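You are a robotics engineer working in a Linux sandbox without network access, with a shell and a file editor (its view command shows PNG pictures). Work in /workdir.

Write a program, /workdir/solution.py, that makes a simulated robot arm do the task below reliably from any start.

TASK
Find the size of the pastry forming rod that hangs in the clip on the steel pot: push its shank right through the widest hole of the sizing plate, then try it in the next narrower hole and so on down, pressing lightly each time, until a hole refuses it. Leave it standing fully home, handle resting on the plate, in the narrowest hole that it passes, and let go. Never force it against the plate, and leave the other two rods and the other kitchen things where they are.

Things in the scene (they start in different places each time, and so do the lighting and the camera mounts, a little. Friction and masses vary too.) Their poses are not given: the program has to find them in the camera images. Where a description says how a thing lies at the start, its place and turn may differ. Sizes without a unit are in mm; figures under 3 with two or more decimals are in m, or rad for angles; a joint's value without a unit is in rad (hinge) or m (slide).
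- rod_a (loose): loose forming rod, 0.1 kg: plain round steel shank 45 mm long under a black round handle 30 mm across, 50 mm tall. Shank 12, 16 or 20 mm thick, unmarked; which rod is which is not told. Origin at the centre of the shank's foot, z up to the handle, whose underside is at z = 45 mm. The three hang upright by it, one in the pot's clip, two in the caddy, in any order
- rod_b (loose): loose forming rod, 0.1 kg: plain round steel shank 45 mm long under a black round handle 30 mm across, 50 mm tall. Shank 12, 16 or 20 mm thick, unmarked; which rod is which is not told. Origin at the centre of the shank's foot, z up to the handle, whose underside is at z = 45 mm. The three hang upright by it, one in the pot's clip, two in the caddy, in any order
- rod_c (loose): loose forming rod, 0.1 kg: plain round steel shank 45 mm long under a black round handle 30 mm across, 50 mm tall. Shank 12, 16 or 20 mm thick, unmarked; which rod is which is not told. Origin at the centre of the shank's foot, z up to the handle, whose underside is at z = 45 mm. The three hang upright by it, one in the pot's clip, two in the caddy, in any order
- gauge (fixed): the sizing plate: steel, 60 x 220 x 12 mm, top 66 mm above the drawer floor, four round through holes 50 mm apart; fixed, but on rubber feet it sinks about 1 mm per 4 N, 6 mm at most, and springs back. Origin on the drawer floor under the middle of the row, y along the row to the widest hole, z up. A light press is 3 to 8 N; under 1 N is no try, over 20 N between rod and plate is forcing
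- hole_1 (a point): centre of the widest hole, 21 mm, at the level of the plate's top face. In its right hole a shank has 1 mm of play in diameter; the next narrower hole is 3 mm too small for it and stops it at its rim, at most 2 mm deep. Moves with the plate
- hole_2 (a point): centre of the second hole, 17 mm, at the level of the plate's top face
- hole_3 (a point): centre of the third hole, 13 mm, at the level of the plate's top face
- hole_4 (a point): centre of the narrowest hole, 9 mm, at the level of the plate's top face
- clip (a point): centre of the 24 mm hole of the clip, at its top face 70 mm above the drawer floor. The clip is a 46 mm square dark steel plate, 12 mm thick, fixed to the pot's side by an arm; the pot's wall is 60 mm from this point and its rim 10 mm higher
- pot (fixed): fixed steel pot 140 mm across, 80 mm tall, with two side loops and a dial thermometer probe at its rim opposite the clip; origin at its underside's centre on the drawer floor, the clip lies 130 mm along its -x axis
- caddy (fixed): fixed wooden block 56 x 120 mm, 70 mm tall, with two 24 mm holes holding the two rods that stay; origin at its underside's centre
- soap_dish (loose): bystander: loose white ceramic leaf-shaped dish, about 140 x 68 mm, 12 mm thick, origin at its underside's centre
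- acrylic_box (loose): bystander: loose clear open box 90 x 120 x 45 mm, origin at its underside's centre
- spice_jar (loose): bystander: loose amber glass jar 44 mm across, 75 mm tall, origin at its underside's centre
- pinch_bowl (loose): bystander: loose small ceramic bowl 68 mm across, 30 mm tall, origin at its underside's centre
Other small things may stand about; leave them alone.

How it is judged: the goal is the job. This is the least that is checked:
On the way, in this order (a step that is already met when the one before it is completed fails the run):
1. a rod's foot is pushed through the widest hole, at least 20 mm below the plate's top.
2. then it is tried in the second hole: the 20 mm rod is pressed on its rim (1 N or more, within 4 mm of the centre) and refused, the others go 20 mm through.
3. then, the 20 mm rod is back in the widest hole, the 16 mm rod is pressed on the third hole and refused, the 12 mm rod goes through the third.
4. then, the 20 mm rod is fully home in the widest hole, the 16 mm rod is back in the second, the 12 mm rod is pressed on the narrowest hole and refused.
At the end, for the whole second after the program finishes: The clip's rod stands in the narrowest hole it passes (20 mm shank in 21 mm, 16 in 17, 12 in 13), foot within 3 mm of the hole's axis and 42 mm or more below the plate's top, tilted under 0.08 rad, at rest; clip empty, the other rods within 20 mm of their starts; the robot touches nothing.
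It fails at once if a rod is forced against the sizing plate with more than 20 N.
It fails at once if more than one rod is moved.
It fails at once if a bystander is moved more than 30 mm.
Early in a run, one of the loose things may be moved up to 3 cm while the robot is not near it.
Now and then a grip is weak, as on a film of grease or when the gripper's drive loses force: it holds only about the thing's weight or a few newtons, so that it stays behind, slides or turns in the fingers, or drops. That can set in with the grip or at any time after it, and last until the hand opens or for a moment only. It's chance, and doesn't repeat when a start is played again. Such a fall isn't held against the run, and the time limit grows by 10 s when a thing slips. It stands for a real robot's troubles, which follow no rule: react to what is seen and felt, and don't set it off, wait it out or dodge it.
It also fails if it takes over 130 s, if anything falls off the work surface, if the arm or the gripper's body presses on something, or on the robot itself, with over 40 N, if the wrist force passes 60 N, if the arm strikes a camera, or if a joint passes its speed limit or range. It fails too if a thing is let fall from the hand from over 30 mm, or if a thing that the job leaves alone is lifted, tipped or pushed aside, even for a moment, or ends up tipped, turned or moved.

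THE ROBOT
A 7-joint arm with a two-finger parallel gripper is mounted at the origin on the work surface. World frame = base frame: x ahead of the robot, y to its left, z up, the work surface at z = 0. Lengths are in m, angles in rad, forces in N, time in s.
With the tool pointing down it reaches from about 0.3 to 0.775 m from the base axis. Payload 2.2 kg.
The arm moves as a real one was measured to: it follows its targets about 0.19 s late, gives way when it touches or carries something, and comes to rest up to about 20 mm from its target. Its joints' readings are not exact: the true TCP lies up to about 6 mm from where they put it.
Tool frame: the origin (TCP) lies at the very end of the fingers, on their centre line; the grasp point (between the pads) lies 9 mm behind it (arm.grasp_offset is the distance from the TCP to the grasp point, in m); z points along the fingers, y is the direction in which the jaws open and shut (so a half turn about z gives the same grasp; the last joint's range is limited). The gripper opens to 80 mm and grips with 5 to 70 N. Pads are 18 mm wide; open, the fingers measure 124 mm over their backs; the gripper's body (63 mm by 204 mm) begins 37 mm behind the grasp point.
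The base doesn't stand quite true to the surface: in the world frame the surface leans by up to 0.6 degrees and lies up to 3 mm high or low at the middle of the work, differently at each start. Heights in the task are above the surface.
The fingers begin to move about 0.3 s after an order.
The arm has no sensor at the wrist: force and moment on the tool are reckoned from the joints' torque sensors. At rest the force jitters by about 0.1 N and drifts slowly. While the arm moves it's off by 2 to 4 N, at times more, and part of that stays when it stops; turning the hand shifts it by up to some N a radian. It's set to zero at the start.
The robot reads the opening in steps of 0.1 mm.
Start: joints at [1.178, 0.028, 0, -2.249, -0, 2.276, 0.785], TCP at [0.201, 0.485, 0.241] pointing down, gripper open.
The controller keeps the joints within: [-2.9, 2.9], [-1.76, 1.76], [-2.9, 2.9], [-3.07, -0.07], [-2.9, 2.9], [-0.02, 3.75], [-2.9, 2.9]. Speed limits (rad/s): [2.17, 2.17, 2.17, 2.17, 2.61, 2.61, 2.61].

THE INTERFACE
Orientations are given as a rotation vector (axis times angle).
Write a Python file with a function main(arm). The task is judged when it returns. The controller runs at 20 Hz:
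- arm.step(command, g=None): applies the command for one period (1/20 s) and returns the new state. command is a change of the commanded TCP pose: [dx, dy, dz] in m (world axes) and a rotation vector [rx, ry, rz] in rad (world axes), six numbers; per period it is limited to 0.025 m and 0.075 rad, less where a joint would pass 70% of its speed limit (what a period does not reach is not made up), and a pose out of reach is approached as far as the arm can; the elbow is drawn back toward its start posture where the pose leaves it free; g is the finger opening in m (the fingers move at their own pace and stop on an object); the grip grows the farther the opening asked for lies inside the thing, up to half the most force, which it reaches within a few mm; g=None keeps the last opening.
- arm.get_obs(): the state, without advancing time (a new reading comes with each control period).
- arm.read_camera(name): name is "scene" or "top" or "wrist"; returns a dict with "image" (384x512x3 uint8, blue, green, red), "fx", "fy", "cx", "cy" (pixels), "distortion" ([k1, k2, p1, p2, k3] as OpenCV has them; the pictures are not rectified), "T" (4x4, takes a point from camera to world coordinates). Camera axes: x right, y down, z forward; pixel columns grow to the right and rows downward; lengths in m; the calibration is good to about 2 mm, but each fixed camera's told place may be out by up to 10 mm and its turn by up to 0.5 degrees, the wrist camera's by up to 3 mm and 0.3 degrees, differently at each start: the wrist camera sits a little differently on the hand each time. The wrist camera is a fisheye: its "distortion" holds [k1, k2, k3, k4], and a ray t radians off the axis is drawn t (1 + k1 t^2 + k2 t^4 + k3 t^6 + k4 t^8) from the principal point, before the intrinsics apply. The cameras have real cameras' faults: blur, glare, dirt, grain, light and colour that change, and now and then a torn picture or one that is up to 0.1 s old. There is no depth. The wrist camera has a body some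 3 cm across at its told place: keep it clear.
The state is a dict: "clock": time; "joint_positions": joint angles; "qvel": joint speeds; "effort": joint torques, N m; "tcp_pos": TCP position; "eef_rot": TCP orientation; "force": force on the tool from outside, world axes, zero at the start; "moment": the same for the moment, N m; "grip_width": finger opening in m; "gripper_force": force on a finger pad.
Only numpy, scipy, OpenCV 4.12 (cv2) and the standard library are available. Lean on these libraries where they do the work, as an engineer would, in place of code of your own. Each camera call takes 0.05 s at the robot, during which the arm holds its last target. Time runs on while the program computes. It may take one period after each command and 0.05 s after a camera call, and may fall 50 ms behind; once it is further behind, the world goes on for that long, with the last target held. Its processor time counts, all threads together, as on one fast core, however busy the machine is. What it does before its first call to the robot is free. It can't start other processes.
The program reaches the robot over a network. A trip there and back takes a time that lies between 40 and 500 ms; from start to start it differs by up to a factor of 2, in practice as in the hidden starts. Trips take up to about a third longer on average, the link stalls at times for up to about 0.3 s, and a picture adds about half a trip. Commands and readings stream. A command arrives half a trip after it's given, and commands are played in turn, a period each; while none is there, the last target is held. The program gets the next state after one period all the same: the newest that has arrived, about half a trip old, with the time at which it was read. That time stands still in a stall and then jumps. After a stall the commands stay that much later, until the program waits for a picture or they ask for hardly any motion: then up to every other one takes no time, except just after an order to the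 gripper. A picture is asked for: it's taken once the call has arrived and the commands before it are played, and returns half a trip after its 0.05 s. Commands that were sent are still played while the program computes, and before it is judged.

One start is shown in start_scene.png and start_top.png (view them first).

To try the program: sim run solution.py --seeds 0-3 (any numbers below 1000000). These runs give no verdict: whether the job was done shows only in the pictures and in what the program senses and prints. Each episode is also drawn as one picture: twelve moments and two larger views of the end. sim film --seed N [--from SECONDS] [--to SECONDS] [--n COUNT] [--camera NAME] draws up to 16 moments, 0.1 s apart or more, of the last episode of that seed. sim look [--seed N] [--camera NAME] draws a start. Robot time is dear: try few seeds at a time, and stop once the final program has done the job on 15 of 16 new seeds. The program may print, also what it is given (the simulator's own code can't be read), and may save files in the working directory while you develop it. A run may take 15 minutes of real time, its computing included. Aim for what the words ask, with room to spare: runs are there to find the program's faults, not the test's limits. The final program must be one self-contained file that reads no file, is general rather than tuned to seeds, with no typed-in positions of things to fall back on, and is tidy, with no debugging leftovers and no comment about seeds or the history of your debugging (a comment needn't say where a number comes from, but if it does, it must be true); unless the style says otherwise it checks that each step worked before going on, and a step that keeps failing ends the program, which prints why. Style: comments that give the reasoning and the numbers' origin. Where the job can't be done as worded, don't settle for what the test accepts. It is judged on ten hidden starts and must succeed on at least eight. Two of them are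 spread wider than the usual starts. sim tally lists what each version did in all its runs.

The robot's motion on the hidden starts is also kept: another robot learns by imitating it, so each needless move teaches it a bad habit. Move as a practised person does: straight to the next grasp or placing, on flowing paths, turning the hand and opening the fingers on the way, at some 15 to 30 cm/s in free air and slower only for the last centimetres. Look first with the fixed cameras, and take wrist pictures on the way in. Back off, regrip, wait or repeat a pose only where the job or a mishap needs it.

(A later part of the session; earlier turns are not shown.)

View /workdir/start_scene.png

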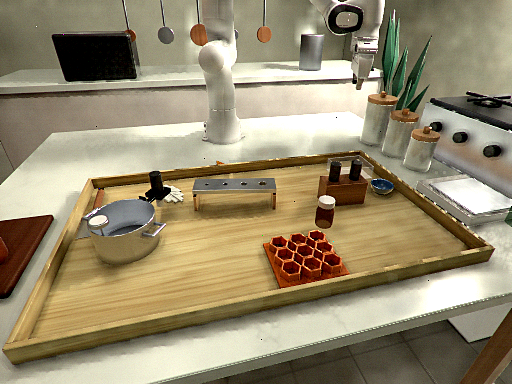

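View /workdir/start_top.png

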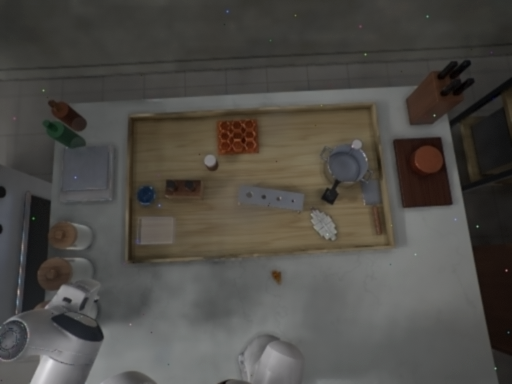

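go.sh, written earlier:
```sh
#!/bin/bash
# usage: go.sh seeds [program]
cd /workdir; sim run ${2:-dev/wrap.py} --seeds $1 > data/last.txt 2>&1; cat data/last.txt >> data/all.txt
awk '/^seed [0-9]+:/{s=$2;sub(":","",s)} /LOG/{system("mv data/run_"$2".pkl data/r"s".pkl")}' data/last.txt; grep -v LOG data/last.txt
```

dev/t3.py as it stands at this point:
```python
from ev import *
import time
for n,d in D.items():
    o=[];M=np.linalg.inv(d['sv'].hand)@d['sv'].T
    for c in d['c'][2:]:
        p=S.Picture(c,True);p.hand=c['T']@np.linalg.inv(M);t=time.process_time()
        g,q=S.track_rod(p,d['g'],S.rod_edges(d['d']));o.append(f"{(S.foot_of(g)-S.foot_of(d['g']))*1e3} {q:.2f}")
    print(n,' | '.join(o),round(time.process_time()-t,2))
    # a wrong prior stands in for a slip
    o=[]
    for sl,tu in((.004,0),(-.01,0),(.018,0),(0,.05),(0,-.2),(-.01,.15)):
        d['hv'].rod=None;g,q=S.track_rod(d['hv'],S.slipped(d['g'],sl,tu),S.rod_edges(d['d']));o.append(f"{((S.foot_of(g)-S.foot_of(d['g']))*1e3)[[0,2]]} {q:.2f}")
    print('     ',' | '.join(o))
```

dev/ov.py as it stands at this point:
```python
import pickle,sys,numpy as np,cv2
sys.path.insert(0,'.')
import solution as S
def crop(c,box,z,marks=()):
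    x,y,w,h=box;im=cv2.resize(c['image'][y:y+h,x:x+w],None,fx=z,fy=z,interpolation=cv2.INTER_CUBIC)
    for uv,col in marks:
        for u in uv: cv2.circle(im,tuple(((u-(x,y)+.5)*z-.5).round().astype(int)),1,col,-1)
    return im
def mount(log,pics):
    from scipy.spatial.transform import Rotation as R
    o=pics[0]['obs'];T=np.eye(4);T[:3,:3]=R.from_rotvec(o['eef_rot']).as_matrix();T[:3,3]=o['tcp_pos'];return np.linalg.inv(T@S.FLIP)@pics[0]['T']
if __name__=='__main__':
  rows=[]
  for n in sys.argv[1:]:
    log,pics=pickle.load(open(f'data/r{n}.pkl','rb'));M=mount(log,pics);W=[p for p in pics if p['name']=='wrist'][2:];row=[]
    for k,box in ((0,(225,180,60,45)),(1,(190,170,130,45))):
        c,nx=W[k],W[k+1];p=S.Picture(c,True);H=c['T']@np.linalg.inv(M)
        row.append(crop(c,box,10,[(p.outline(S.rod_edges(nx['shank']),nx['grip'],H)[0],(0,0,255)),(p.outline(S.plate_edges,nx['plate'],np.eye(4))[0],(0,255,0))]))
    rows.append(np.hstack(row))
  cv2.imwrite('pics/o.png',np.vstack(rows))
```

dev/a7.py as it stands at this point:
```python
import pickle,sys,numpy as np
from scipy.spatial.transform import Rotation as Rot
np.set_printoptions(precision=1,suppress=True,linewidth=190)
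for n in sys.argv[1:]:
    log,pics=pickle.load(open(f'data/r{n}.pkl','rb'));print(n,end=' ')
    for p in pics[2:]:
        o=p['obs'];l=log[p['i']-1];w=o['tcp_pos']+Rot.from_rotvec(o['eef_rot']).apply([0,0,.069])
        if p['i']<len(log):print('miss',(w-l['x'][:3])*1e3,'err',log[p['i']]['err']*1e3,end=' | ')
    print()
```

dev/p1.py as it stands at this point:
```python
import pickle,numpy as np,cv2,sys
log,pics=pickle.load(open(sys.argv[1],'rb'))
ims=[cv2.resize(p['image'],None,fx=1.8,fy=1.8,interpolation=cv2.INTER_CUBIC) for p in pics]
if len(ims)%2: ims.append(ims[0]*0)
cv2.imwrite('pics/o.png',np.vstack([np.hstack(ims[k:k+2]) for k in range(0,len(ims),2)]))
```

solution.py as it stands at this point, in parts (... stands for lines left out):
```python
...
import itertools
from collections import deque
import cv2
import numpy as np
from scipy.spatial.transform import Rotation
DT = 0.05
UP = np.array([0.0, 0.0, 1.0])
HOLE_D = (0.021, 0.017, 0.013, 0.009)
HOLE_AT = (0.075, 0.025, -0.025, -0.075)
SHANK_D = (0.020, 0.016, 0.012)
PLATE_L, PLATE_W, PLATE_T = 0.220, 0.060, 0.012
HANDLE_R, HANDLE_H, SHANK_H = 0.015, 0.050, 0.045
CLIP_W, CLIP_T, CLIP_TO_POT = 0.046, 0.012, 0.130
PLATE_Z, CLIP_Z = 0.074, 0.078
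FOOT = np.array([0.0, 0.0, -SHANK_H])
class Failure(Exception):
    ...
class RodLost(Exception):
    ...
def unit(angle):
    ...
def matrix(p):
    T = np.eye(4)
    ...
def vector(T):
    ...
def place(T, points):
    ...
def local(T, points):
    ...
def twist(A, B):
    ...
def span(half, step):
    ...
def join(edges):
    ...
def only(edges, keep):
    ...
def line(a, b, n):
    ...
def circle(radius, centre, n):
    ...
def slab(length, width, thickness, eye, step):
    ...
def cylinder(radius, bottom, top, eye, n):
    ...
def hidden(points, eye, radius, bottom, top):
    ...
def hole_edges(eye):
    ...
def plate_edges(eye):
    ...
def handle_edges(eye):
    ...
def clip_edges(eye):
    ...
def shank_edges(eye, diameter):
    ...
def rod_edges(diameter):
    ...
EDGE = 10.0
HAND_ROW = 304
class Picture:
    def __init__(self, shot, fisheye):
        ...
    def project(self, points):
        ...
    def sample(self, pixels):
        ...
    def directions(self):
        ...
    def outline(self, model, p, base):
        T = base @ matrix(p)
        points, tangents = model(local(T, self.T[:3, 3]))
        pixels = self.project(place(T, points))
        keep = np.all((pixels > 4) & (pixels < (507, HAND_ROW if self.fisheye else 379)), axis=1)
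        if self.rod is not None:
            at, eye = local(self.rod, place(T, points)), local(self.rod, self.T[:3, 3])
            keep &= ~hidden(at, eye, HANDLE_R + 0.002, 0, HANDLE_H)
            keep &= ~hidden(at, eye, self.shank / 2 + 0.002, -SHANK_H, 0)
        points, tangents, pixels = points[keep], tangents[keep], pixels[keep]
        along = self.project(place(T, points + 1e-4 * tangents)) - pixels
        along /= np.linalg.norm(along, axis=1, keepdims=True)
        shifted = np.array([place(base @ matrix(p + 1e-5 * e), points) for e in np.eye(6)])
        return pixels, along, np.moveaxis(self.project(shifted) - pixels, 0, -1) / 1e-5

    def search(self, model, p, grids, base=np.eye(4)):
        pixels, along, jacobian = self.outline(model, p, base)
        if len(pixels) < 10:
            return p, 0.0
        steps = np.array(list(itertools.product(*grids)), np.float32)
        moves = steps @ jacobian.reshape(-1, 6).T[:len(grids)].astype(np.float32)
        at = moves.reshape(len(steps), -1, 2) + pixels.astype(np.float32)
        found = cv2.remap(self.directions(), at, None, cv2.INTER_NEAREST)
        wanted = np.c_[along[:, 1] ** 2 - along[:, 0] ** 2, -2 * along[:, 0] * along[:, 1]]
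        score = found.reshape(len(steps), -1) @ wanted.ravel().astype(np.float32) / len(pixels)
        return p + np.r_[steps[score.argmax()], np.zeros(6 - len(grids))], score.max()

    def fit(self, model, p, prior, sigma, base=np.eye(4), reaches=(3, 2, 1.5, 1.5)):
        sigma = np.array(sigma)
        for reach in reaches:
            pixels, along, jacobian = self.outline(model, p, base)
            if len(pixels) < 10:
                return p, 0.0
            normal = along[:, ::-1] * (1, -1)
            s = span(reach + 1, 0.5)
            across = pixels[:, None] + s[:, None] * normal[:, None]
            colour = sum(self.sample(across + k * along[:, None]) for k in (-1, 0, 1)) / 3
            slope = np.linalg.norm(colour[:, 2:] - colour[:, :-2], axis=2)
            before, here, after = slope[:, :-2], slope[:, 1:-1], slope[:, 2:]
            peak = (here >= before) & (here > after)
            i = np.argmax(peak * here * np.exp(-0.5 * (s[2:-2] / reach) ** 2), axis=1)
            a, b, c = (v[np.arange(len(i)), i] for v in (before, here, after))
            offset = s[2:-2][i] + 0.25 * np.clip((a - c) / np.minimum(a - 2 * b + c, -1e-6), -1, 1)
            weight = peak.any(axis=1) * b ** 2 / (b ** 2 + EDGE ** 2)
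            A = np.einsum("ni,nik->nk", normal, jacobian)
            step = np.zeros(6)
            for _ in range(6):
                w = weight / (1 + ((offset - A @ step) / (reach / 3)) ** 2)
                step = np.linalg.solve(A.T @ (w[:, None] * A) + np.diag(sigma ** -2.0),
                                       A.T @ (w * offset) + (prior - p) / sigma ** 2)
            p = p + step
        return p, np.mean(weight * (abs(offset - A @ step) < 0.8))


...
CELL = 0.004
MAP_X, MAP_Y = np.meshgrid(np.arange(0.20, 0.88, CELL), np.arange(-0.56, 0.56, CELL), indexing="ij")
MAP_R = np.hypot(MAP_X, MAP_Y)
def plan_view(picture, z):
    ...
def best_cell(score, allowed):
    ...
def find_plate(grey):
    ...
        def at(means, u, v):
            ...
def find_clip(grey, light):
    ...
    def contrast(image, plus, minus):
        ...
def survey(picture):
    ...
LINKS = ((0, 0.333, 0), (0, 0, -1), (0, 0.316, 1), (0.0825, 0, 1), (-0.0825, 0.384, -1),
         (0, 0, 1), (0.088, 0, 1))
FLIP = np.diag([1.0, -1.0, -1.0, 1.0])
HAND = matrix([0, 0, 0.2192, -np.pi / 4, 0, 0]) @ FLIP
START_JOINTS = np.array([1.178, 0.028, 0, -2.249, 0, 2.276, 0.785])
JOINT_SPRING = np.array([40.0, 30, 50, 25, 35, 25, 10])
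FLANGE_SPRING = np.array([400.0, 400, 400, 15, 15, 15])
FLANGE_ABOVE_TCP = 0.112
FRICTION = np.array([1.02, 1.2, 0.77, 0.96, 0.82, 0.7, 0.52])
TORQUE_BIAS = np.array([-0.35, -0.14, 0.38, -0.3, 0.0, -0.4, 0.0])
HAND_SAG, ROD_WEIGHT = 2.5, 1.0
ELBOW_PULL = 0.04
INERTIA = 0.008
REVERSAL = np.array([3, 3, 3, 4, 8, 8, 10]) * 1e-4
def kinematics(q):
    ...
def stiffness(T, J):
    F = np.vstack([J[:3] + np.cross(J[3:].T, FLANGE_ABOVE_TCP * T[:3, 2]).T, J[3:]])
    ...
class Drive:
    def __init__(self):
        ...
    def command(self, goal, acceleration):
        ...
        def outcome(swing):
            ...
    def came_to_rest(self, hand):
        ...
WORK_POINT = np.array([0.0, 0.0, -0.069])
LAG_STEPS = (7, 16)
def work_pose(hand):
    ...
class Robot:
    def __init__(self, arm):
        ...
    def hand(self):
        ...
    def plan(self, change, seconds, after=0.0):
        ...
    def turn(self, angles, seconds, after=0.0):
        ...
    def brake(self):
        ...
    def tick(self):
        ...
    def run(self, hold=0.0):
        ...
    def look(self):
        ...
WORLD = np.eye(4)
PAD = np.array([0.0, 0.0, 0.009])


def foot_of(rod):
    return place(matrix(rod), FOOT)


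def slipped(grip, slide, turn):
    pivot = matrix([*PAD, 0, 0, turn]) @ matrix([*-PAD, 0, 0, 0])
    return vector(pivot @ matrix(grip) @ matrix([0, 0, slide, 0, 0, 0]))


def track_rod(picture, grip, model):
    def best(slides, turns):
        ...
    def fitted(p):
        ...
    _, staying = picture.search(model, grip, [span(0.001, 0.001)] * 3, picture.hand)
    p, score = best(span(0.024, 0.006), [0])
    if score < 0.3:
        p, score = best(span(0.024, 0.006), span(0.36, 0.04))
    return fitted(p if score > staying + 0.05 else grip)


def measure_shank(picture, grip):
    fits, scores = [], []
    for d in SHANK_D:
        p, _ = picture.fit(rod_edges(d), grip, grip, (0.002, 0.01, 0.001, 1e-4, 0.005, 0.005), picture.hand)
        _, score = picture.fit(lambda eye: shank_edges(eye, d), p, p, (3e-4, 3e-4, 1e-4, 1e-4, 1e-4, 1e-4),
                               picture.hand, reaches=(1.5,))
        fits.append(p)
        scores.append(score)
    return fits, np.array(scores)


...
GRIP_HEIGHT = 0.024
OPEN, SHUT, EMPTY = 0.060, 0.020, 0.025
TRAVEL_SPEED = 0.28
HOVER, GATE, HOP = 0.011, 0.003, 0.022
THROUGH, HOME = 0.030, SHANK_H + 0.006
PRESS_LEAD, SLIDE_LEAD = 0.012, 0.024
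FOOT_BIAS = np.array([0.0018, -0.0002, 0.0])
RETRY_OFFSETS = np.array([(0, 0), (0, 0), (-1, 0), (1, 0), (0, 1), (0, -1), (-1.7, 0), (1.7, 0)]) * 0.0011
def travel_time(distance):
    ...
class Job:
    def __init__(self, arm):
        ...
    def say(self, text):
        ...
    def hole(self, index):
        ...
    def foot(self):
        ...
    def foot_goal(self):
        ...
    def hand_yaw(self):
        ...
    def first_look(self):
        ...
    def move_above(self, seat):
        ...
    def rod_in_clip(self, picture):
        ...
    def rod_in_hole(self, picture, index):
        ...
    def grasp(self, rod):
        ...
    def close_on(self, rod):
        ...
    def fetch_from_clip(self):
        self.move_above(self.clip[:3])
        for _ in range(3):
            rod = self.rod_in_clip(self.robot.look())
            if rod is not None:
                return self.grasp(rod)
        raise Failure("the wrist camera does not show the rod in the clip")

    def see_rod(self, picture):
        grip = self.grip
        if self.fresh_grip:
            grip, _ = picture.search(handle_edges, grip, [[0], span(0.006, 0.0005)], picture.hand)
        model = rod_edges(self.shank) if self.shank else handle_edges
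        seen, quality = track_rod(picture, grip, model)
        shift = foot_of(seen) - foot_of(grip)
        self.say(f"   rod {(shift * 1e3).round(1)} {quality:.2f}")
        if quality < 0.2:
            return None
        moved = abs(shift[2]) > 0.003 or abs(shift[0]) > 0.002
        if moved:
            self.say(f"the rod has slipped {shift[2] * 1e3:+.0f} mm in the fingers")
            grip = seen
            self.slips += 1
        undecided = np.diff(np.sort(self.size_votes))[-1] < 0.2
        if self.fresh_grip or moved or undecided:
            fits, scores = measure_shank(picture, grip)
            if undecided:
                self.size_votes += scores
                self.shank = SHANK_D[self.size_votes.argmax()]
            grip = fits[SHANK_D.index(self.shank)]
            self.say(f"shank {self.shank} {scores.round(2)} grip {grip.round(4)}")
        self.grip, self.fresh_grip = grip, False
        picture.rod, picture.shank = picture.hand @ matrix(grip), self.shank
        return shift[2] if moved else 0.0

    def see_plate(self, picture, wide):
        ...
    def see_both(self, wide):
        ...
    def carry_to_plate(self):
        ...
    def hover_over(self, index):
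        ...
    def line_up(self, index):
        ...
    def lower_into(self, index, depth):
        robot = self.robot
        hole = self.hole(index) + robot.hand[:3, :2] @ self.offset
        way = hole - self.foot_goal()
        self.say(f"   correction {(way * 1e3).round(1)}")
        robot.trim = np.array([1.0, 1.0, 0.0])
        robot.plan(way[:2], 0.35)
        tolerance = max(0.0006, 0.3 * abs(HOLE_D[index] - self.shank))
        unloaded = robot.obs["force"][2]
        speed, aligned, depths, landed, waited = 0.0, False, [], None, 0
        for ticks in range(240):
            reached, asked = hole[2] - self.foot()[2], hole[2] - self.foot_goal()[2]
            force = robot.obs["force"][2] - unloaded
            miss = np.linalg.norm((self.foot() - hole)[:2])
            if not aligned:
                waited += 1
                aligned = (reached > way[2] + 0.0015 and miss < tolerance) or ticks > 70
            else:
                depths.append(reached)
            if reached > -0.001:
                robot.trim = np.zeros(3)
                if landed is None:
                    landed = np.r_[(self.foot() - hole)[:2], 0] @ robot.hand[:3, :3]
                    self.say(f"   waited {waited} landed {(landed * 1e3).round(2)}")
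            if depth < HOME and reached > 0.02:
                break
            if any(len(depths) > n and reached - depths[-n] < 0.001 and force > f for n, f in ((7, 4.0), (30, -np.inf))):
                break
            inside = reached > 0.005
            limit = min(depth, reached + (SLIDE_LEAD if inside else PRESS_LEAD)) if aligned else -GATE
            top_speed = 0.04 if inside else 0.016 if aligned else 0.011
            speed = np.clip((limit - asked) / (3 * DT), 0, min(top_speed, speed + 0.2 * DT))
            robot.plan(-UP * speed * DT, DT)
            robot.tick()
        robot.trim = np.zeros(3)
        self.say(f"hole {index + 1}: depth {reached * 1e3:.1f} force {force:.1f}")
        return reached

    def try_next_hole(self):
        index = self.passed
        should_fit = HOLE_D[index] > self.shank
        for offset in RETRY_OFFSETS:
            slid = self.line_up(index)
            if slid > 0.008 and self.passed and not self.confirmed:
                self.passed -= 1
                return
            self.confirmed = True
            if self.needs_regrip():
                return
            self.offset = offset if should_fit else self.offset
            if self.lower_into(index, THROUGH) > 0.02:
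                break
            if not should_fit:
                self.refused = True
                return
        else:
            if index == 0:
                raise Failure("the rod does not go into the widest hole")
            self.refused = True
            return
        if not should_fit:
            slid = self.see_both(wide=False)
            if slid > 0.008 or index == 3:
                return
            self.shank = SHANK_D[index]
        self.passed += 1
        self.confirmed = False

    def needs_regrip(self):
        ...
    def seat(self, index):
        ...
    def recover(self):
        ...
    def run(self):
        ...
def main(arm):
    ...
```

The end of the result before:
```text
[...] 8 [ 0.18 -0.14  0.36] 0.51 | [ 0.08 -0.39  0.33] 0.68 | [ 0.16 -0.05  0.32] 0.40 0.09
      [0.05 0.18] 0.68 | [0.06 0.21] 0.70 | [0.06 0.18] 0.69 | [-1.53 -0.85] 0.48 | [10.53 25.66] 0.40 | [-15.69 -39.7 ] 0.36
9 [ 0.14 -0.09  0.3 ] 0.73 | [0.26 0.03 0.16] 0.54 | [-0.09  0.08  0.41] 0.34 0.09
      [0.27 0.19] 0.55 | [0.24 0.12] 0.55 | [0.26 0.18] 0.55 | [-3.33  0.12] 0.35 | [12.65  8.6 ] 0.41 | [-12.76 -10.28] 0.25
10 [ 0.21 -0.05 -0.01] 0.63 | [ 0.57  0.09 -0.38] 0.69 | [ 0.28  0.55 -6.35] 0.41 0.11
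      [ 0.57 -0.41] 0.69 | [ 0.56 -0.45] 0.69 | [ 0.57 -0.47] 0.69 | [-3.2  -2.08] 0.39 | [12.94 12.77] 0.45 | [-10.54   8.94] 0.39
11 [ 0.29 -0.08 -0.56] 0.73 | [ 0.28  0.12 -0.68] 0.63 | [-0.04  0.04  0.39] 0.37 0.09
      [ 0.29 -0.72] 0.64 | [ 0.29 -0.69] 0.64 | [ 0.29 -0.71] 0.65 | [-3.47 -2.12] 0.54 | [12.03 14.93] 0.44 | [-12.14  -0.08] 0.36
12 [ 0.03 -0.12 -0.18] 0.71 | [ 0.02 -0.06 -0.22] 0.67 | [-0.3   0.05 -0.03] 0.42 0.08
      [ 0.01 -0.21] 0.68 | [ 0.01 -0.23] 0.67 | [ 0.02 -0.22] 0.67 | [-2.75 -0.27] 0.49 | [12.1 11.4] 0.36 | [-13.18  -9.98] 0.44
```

```bash
cd /workdir; python3 - <<'E'
s=open('solution.py').read()
def rep(a,b):
    global s
    assert s.count(a)==1,a
    s=s.replace(a,b)
a=s.index("def slipped(");b=s.index("def measure_shank")
s=s[:a]+'''SLIDES, TURNS = np.meshgrid(span(0.024, 0.001), span(0.4, 0.0125))


def track_rod(picture, grip, model):
    turns = Rotation.from_euler("y", TURNS.ravel()).as_matrix()
    origins = turns @ (grip[:3] + np.outer(SLIDES, UP) - PAD)[..., None] + PAD[:, None]
    points, _, along, _ = picture.outline(model, grip, picture.hand)
    moved = (points @ matrix(grip)[:3, :3].T) @ turns.transpose(0, 2, 1) + origins.transpose(0, 2, 1)
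    scores = picture.match(picture.project(place(picture.hand, moved)), along)
    unmoved = (abs(SLIDES) < 0.0015) & (abs(TURNS) < 0.02)
    best = np.argmax(scores + 0.04 * unmoved.ravel() - 0.2 * abs(TURNS.ravel()))
    p = np.r_[origins[best, :, 0], grip[3:5], grip[5] + TURNS.flat[best]]
    return picture.fit(model, p, p, (4e-4, 0.001, 0.003, 1e-4, 0.003, 0.015), picture.hand)


'''+s[b:]
rep("return pixels, along, np.moveaxis","return points, pixels, along, np.moveaxis")
s=s.replace("        pixels, along, jacobian = self.outline","        _, pixels, along, jacobian = self.outline")
a=s.index("        found = cv2.remap(self.directions()");b=s.index("        return p + np.r_[steps[score")
s=s[:a]+"        score = self.match(at, along)\n"+s[b:]
rep("    def search(self,",'''    def match(self, candidates, along):
        found = cv2.remap(self.directions(), candidates.astype(np.float32), None, cv2.INTER_NEAREST)
        wanted = np.c_[along[:, 1] ** 2 - along[:, 0] ** 2, -2 * along[:, 0] * along[:, 1]]
        return found.reshape(len(found), -1) @ wanted.ravel().astype(np.float32) / len(along)

    def search(self,''')
rep("    def see_rod(self, picture):","    def see_rod(self, picture, sunk=False):")
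rep("if self.shank else handle_edges","if self.shank and not sunk else handle_edges")
rep("            slid = self.see_both(wide=False)\n            if slid > 0.008","            slid = self.see_rod(self.robot.look(), sunk=True)\n            if slid is None or slid > 0.008")
open('solution.py','w').write(s)
t=open('dev/t3.py').read().replace("S.slipped","slipped").replace("import time","""import time
def slipped(grip,slide,turn):
    m=S.matrix;return S.vector(m([*S.PAD,0,0,turn])@m([*-S.PAD,0,0,0])@m(grip)@m([0,0,slide,0,0,0]))""").replace("g,q=S.track_rod(p,d['g'],S.rod_edges(d['d']))","g,q=S.track_rod(p,d['g'],S.handle_edges if c is d['c'][-1] else S.rod_edges(d['d']))")
open('dev/t3.py','w').write(t)
E
sed -i 's/p.outline(S.rod_edges(nx\[.shank.\]),nx\[.grip.\],H)\[0\]/p.outline(S.rod_edges(nx["shank"]),nx["grip"],H)[1]/; s/np.eye(4))\[0\]/np.eye(4))[1]/' dev/ov.py; python3 dev/t3.py
```

```text
1 [0.63 0.02 0.48] 0.51 | [0.01 0.09 0.25] 0.40 | [ 1.14  0.02 -0.16] 0.38 | [0.7  0.48 0.81] 0.40 0.45
      [1.48 0.3 ] 0.36 | [1.49 0.3 ] 0.36 | [1.99 1.11] 0.39 | [1.48 0.28] 0.36 | [1.95 1.06] 0.38 | [ 0.73 -1.44] 0.38
2 [ 0.34 -0.02  0.09] 0.65 | [ 0.34 -0.   -0.17] 0.54 | [0.67 0.08 0.18] 0.48 | [ 0.93  0.19 -0.07] 0.42 0.4
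      [0.66 0.18] 0.48 | [ 0.34 -0.06] 0.47 | [ 0.31 -0.15] 0.48 | [ 0.33 -0.09] 0.47 | [ 3.29 -0.28] 0.33 | [-0.08 -1.27] 0.48
3 [0.87 0.13 0.48] 0.50 | [ 1.27 -0.04  0.32] 0.58 | [ 1.19 -0.04  0.39] 0.58 | [-1.04  0.23  0.17] 0.51 0.41
      [1.18 0.34] 0.57 | [ 0.5 -0.7] 0.57 | [1.47 0.84] 0.57 | [1.17 0.37] 0.58 | [ 0.8 -0.8] 0.59 | [ 0.05 -2.02] 0.60
4 [ 0.47 -0.1   0.06] 0.61 | [ 1.11 -0.17 -0.48] 0.58 | [-0.18 -0.16 -0.01] 0.64 | [ 5.4   0.1  -0.92] 0.56 0.35
      [-0.18 -0.01] 0.64 | [-0.15  0.01] 0.64 | [-0.98 -0.95] 0.58 | [-0.5  -0.33] 0.62 | [-0.05  0.42] 0.63 | [-0.95 -1.77] 0.58
5 [ 0.07 -0.06 -0.08] 0.72 | [-0.19 -0.16 -0.73] 0.65 | [-0.99 -0.02 -0.24] 0.52 0.38
      [0.88 0.51] 0.63 | [-2.83 -1.93] 0.54 | [ 0.21 -0.57] 0.64 | [-0.19 -0.73] 0.65 | [-0.19 -0.73] 0.65 | [-8.84 -6.75] 0.35
6 [ 0.05 -0.06  0.18] 0.62 | [-0.58 -0.4  -0.75] 0.65 | [-0.2  -0.01 -0.03] 0.50 0.4
      [-2.06 -3.8 ] 0.54 | [-0.58 -0.75] 0.65 | [-2.01 -3.37] 0.55 | [-1.17 -1.38] 0.64 | [-0.58 -0.75] 0.65 | [-1.26 -2.58] 0.63
7 [0.61 0.16 0.41] 0.49 | [ 0.71 -0.27  0.36] 0.54 | [ 1.21 -0.24  0.14] 0.57 0.36
      [0.73 0.35] 0.55 | [0.43 0.13] 0.55 | [0.71 0.37] 0.55 | [ 0.09 -0.27] 0.56 | [1.04 0.72] 0.55 | [-0.35 -1.73] 0.56
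8 [ 0.45 -0.15  0.58] 0.55 | [ 0.35 -0.4   0.69] 0.69 | [ 0.14 -0.04  0.28] 0.61 0.4
      [0.35 0.69] 0.70 | [0.05 0.16] 0.69 | [0.36 0.68] 0.71 | [0.05 0.23] 0.69 | [0.63 0.98] 0.67 | [-0.95 -2.24] 0.67
9 [ 0.15 -0.09  0.33] 0.74 | [0.53 0.04 0.45] 0.55 | [-0.51  0.12  0.29] 0.54 0.39
      [0.54 0.45] 0.55 | [0.24 0.15] 0.55 | [9.94 4.76] 0.42 | [0.25 0.15] 0.54 | [ 8.1  -2.81] 0.38 | [-0.57 -1.98] 0.50
10 [ 0.46 -0.05  0.19] 0.62 | [ 0.87  0.05 -0.12] 0.66 | [ 0.28  0.42 -6.43] 0.60 0.37
      [ 0.87 -0.12] 0.67 | [ 0.58 -0.42] 0.69 | [8.27 4.04] 0.47 | [ 0.6  -0.37] 0.68 | [ 7.33 -3.17] 0.46 | [-0.57 -2.3 ] 0.57
11 [ 0.6  -0.07 -0.06] 0.71 | [ 0.3   0.13 -0.72] 0.63 | [0.04 0.09 0.3 ] 0.57 0.38
      [-1.39 -1.65] 0.63 | [-1.34 -1.53] 0.63 | [10.17  6.23] 0.38 | [-1.26 -1.47] 0.64 | [-0.42 -1.39] 0.66 | [-2.28 -2.39] 0.57
12 [ 0.04 -0.12 -0.17] 0.71 | [-0.34 -0.07 -0.39] 0.68 | [-0.29  0.05 -0.01] 0.63 0.43
      [-0.36 -0.38] 0.69 | [-1.1  -0.36] 0.64 | [-0.32 -0.32] 0.69 | [-1.71 -0.39] 0.62 | [-0.51 -0.48] 0.72 | [-1.48 -1.01] 0.60
```

```bash
cd /workdir; python3 - <<'E'
s=open('solution.py').read()
def rep(a,b):
    global s
    assert s.count(a)==1,a
    s=s.replace(a,b)
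rep("np.meshgrid(span(0.024, 0.001), span(0.4, 0.0125))","np.meshgrid(span(0.024, 0.0015), span(0.3, 0.02))")
rep("    moved = (points @","    points, along = points[::2], along[::2]\n    moved = (points @")
rep("(abs(SLIDES) < 0.0015) & (abs(TURNS) < 0.02)","(abs(SLIDES) < 0.001) & (abs(TURNS) < 0.01)")
rep("            grip = seen\n","            grip = track_rod(picture, seen, model)[0]\n")
open('solution.py','w').write(s)
E
python3 dev/t3.py | grep -v '^ '; dev/go.sh 13-18 | grep -v -e drawn -e ' plate ' -e 'correction'
```

```text
1 [ 0.29 -0.04  0.01] 0.52 | [0.01 0.09 0.25] 0.40 | [ 0.82 -0.02 -0.51] 0.37 | [0.24 0.29 0.39] 0.39 0.08
2 [ 0.1  -0.03 -0.18] 0.67 | [ 0.34 -0.   -0.17] 0.54 | [ 0.33  0.08 -0.09] 0.47 | [ 0.16  0.16 -0.02] 0.41 0.1
3 [ 0.06  0.06 -0.3 ] 0.48 | [ 0.94 -0.02 -0.43] 0.59 | [ 0.91 -0.08 -0.06] 0.58 | [-0.18  0.23  0.15] 0.56 0.09
4 [ 0.19 -0.11 -0.27] 0.60 | [ 1.31 -0.16 -0.42] 0.56 | [-0.18 -0.16 -0.01] 0.64 | [ 4.41  0.11 -0.86] 0.57 0.07
5 [-0.04 -0.03 -0.2 ] 0.69 | [ 0.26 -0.14 -0.47] 0.64 | [-0.3   0.13  0.14] 0.52 0.09
6 [ 0.05 -0.06  0.18] 0.62 | [-0.25 -0.42 -0.17] 0.65 | [-0.2  -0.01 -0.03] 0.50 0.07
7 [0.28 0.11 0.11] 0.48 | [ 0.42 -0.27  0.03] 0.54 | [ 2.67 -0.23  0.11] 0.59 0.06
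8 [ 0.18 -0.15  0.36] 0.52 | [ 0.07 -0.4   0.31] 0.69 | [ 0.13 -0.04  0.35] 0.61 0.07
9 [ 0.14 -0.09  0.29] 0.73 | [0.25 0.04 0.17] 0.54 | [-0.85  0.16  0.25] 0.50 0.07
10 [ 0.21 -0.06  0.  ] 0.63 | [1.03 0.03 0.02] 0.66 | [ 1.27  0.44 -6.19] 0.63 0.07
11 [ 0.29 -0.08 -0.55] 0.72 | [ 0.3   0.12 -0.64] 0.63 | [0.04 0.09 0.3 ] 0.57 0.07
12 [ 0.04 -0.12 -0.17] 0.71 | [ 0.02 -0.07 -0.21] 0.67 | [-0.29  0.05 -0.01] 0.63 0.07
seed 13: ran (50.33 s, 0.55 s of it while the program computed)
  peaks (forces smoothed over 0.04 s; joint_speed as a share of its limit): {'wrist_N': 11.26, 'joint_speed': 0.34}
  printed:
      5.0 s  clip [ 0.4999 -0.2452  0.0768 -0.3655 -0.0023 -0.0007] 0.78 rod [ 0.      0.0001 -0.    ] 0.74
      7.2 s  grip [ 0.0012 -0.0009 -0.0232  0.     -0.0018  0.0002] 0.029298
     10.2 s     rod [-1.5 -0.2  1. ] 0.62
     10.2 s  shank 0.016 [0.   0.93 0.  ] grip [ 0.0009 -0.0021 -0.0228  0.     -0.004  -0.0003]
     12.2 s     rod [ 0.1  0.  -0.1] 0.60
     13.8 s     waited 15 landed [0.45 0.92 0.  ]
     14.9 s  hole 1: depth 21.4 force 0.7
     17.5 s     rod [-0.1 -0.1  0. ] 0.58
     19.1 s     waited 19 landed [-0.16 -0.27  0.  ]
     20.3 s  hole 2: depth 21.2 force 0.3
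     22.9 s     rod [-1.2  0.1 -0.1] 0.56
     24.4 s     waited 12 landed [-0.36  0.6  -0.  ]
     25.0 s  hole 3: depth 3.0 force 4.2
     27.4 s     rod [  1.8  -0.3 -16.3] 0.32
     27.4 s  the rod has slipped -16 mm in the fingers
     27.4 s  shank 0.016 [0.28 0.6  0.48] grip [ 0.0049 -0.0023 -0.021  -0.     -0.0118 -0.1038]
     29.8 s     waited 33 landed [-0.07 -0.51  0.  ]
     31.3 s  hole 2: depth 8.6 force 8.3
     33.7 s     rod [ 8.8 -0.3  2.7] 0.36
     33.7 s  the rod has slipped +3 mm in the fingers
     33.7 s  shank 0.016 [0.23 0.56 0.38] grip [ 0.0091 -0.0028 -0.0185  0.     -0.0083 -0.2059]
     35.7 s     waited 24 landed [-0.37  0.21 -0.04]
     36.5 s  hole 2: depth 5.8 force 4.4
     38.8 s     rod [-23.4   0.7  -6.1] 0.38
     38.8 s  the rod has slipped -6 mm in the fingers
     38.8 s  shank 0.016 [0.1  0.75 0.04] grip [-0.001  -0.0019 -0.014  -0.     -0.0063  0.0834]
     41.1 s     rod [ 0.2  0.1 -0.2] 0.62
     42.7 s     waited 18 landed [ 0.07 -1.73 -0.01]
     46.2 s  hole 2: depth 45.1 force 3.6
     48.8 s  in hole 2? [-0.3 -0.7 -1.2] 0.56
     48.8 s  done: the rod stands in the 17 mm hole
seed 14: ran (38.71 s, 0.3 s of it while the program computed)
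  peaks (forces smoothed over 0.04 s; joint_speed as a share of its limit): {'wrist_N': 5.46, 'joint_speed': 0.37}
  printed:
      5.7 s  clip [ 0.5352 -0.3076  0.0779  0.2216 -0.0023 -0.0005] 0.74 rod [-0.      0.0001 -0.    ] 0.70
      8.0 s  grip [ 0.0023 -0.0029 -0.0227  0.     -0.0034  0.0018] 0.029298
     11.3 s     rod [-0.4 -0.2 -0.1] 0.56
     11.3 s  shank 0.02 [0.85 0.41 0.06] grip [ 0.0025 -0.0019 -0.0228  0.     -0.0119  0.0017]
     13.5 s     rod [ 0.1 -0.2 -0.4] 0.52
     16.0 s     waited 34 landed [0.78 0.08 0.  ]
     16.9 s  hole 1: depth 4.7 force 4.2
     19.6 s     rod [ 0.3 -0.1  0. ] 0.53
     21.4 s     waited 22 landed [ 0.24  0.04 -0.  ]
     22.7 s  hole 1: depth 21.4 force 0.4
     25.3 s     rod [ 0.2 -0.1 -0.2] 0.48
     26.9 s     waited 16 landed [-0.43 -0.57  0.  ]
     27.7 s  hole 2: depth 3.5 force 4.2
     30.3 s     rod [ 0.1 -0.1 -0.2] 0.53
     31.9 s     waited 17 landed [ 0.12  0.17 -0.  ]
     34.3 s  hole 1: depth 49.0 force 4.4
     37.2 s  in hole 1? [-0.3 -0.6 -1.1] 0.58
     37.2 s  done: the rod stands in the 21 mm hole
seed 15: ran (33.74 s, 0.28 s of it while the program computed)
  peaks (forces smoothed over 0.04 s; joint_speed as a share of its limit): {'wrist_N': 5.86, 'joint_speed': 0.36}
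  printed:
      5.0 s  clip [ 0.4652 -0.2789  0.0736 -0.2069 -0.0006  0.0006] 0.74 rod [ 0.0001  0.0001 -0.    ] 0.65
      7.0 s  grip [-0.0001 -0.0002 -0.0233  0.     -0.0014  0.0001] 0.029412
     10.3 s     rod [-0.7 -0.1  0.9] 0.60
     10.3 s  shank 0.016 [0.01 0.87 0.01] grip [-0.0009  0.0021 -0.0236  0.     -0.0055  0.0003]
     12.3 s     rod [ 0.  -0.  -0.3] 0.70
     13.6 s     waited 14 landed [-0.31 -0.35 -0.  ]
     14.7 s  hole 1: depth 20.4 force -0.3
     17.0 s     rod [-0.1 -0.  -0.2] 0.69
     18.5 s     waited 17 landed [ 0.09 -0.15  0.  ]
     19.6 s  hole 2: depth 21.1 force -0.1
     22.0 s     rod [-0.  -0.  -0.1] 0.70
     23.2 s     waited 12 landed [-0.14  0.01 -0.  ]
     23.8 s  hole 3: depth 2.5 force 4.2
     26.2 s     rod [-0.1 -0.  -0.2] 0.72
     27.6 s     waited 17 landed [0.2  0.06 0.  ]
     29.8 s  hole 2: depth 46.9 force 4.3
     32.3 s  in hole 2? [-1.2 -0.5 -1.5] 0.77
     32.3 s  done: the rod stands in the 17 mm hole
seed 16: ran (30.36 s, 0.29 s of it while the program computed)
  peaks (forces smoothed over 0.04 s; joint_speed as a share of its limit): {'wrist_N': 5.0, 'joint_speed': 0.41}
  printed:
      5.6 s  clip [ 0.4735 -0.3774  0.0814  0.5174 -0.0008  0.0009] 0.65 rod [ 0.0001 -0.      0.    ] 0.61
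      7.6 s  grip [ 0.002  -0.0016 -0.0229  0.     -0.0026  0.001 ] 0.029412
     11.2 s     rod [-0.2 -0.1  0.8] 0.61
     11.2 s  shank 0.02 [0.86 0.41 0.03] grip [ 0.002  -0.0007 -0.0227  0.     -0.0098  0.0004]
     13.2 s     rod [ 0.4 -0.1  0.3] 0.66
     15.0 s     waited 24 landed [0.94 0.22 0.  ]
     16.2 s  hole 1: depth 21.5 force 0.2
     18.6 s     rod [ 0.2 -0.1 -0.1] 0.68
     19.9 s     waited 13 landed [-0.2  -0.38  0.  ]
     20.5 s  hole 2: depth 3.3 force 4.1
     22.8 s     rod [ 0.4 -0.1  0.3] 0.68
     24.1 s     waited 14 landed [-0.21  0.39 -0.  ]
     26.3 s  hole 1: depth 49.4 force 4.2
     28.9 s  in hole 1? [-0.7 -0.7 -1. ] 0.76
     28.9 s  done: the rod stands in the 21 mm hole
seed 17: ran (30.37 s, 0.42 s of it while the program computed)
  peaks (forces smoothed over 0.04 s; joint_speed as a share of its limit): {'wrist_N': 1.79, 'joint_speed': 0.71}
  printed:
      5.7 s  clip [ 0.5267 -0.2914  0.0776  0.4054 -0.0015  0.0005] 0.78 rod [-0.      0.0001 -0.0001] 0.73
      7.9 s  grip [ 0.0033 -0.0015 -0.0229  0.     -0.0025  0.0006] 0.029298
     11.2 s     rod [-4.6 -0.2  0.5] 0.42
     11.2 s  the rod has slipped +1 mm in the fingers
     11.2 s  shank 0.02 [0.4  0.01 0.08] grip [ 0.0025  0.0001 -0.0215  0.     -0.0046  0.0818]
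     13.4 s     rod [-22.   -0.  -23.5] 0.29
     13.4 s  the rod has slipped -23 mm in the fingers
     13.4 s  shank 0.02 [0. 0. 0.] grip [-0.0168 -0.0003 -0.0623 -0.     -0.0041  0.4294]
     16.1 s     rod [-0.5  0.1  1.7] 0.63
     18.0 s     waited 22 landed [ 0.35 -1.62 -0.16]
     21.6 s  hole 1: depth 47.0 force 1.4
     24.5 s  in hole 1? [-0.3 -7.  -0.2] 0.15
     25.5 s  in hole 1? [-0.5 -7.  -0.2] 0.17
     26.3 s  in hole 1? [-2.2 -4.9 -0. ] 0.13
     26.3 s  the rod has left the fingers
     28.8 s  in hole 1? [ 6.9  3.1 -0.2] 0.21
     28.8 s  in hole 2? [ 6.8 -7.6 -0.1] 0.20
     28.8 s  in hole 3? [ 3.1  6.1 -0.3] 0.13
    Stopped: the rod has fallen
seed 18: ran (58.45 s, 0.42 s of it while the program computed)
  peaks (forces smoothed over 0.04 s; joint_speed as a share of its limit): {'wrist_N': 6.32, 'joint_speed': 0.37}
  printed:
      5.2 s  clip [ 0.4761 -0.3077  0.0806 -0.0326 -0.0018  0.0001] 0.71 rod [0.0002 0.0003 0.    ] 0.61
      7.3 s  grip [ 0.0029 -0.0013 -0.023   0.     -0.0023  0.0003] 0.029298
     10.4 s     rod [-0.5 -0.1  0. ] 0.64
     10.4 s  shank 0.016 [0.18 0.95 0.01] grip [ 0.0022 -0.0011 -0.0233  0.     -0.008  -0.0015]
     12.4 s     rod [ 0.3 -0.  -0.3] 0.54
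     13.6 s     waited 14 landed [-0.3  -0.02 -0.  ]
     14.8 s  hole 1: depth 21.6 force 0.1
     17.1 s     rod [ 0.2  0.  -0.3] 0.49
     18.5 s     waited 14 landed [-0.14 -0.17 -0.  ]
     19.6 s  hole 2: depth 20.6 force 0.4
     21.9 s     rod [ -2.5  -0.2 -18.5] 0.44
     21.9 s  the rod has slipped -18 mm in the fingers
     21.9 s  shank 0.016 [0.23 0.8  0.51] grip [ 0.0007 -0.0014 -0.0422  0.     -0.0135  0.0314]
     24.1 s     rod [ 2.1  0.2 18.4] 0.62
     24.1 s  the rod has slipped +18 mm in the fingers
     24.1 s  shank 0.016 [0.16 0.49 0.01] grip [ 0.0017 -0.0012 -0.0237  0.     -0.0135  0.    ]
     26.0 s     rod [ 0.2 -0.  -0.2] 0.51
     27.2 s     waited 13 landed [-0.16  0.39  0.  ]
     30.5 s  hole 2: depth 46.9 force 2.6
     33.1 s  in hole 2? [-0.6  0.  -1. ] 0.57
     35.1 s  grip [ 0.001  -0.0002 -0.0232  0.     -0.0006  0.0009] 0.029298
     37.5 s     rod [-0.1  0.8  0.7] 0.39
     37.5 s  shank 0.016 [0.25 0.37 0.01] grip [-0.0002 -0.0005 -0.0233 -0.      0.004   0.0005]
     39.0 s     waited 13 landed [ 0.04 -0.37  0.  ]
     39.5 s  hole 3: depth 1.9 force 4.5
     41.8 s     rod [-0.   0.1 -0.1] 0.56
     43.0 s     waited 13 landed [-0.34  0.15 -0.  ]
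     43.5 s  hole 2: depth 1.7 force 4.3
     45.8 s     rod [ 0.2 -0.  -0.4] 0.51
     47.0 s     waited 13 landed [ 0.   -0.31  0.  ]
     47.4 s  hole 2: depth 1.7 force 4.1
     49.8 s     rod [ 0.2 -0.  -0.3] 0.51
     51.1 s     waited 15 landed [-0.14 -0.04 -0.  ]
     54.4 s  hole 2: depth 46.2 force 2.4
     57.0 s  in hole 2? [-0.8 -0.3 -0.9] 0.59
     57.0 s  done: the rod stands in the 17 mm hole
6 run
```

```bash
cd /workdir; cat > dev/ov2.py <<'E'
from ov import *
ims=[]
for a in sys.argv[1:]:
    n,ks=a.split(':');log,pics=pickle.load(open(f'data/r{n}.pkl','rb'));M=mount(log,pics);W=[p for p in pics if p['name']=='wrist']
    print(n,'min force',min(l['gripper_force'] for l in log[W[2]['i']-30:W[-2]['i']]),[round(w['obs']['clock'],1) for w in W])
    for k in map(int,ks.split(',')):
        c,nx=W[k],W[min(k+1,len(W)-1)];p=S.Picture(c,True);H=c['T']@np.linalg.inv(M)
        im=crop(c,(195,160,120,155),4,[(p.outline(S.rod_edges(nx['shank']),nx['grip'],H)[1],(0,0,255))]);cv2.putText(im,f'{n}:{k}',(5,20),0,.7,(0,255,0),2);ims.append(im)
while len(ims)%4:ims.append(ims[0]*0)
cv2.imwrite('pics/o.png',np.vstack([np.hstack(ims[k:k+4]) for k in range(0,len(ims),4)]))
E
python3 dev/ov2.py 13:5,6,7,8 17:2,3,4,5 18:4,5,6,8
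```

View /workdir/pics/o.png

```text
13 min force 32.54960238933563 [0.3, 5.0, 10.2, 12.2, 17.5, 22.9, 27.4, 33.7, 38.8, 41.1, 48.8]
17 min force 0.0 [0.4, 5.7, 11.2, 13.4, 16.1, 24.5, 25.5, 26.3, 28.8]
18 min force 0.0 [0.4, 5.2, 10.4, 12.4, 17.1, 21.9, 24.1, 26.0, 33.1, 37.5, 41.8, 45.8, 49.8, 57.0]
```

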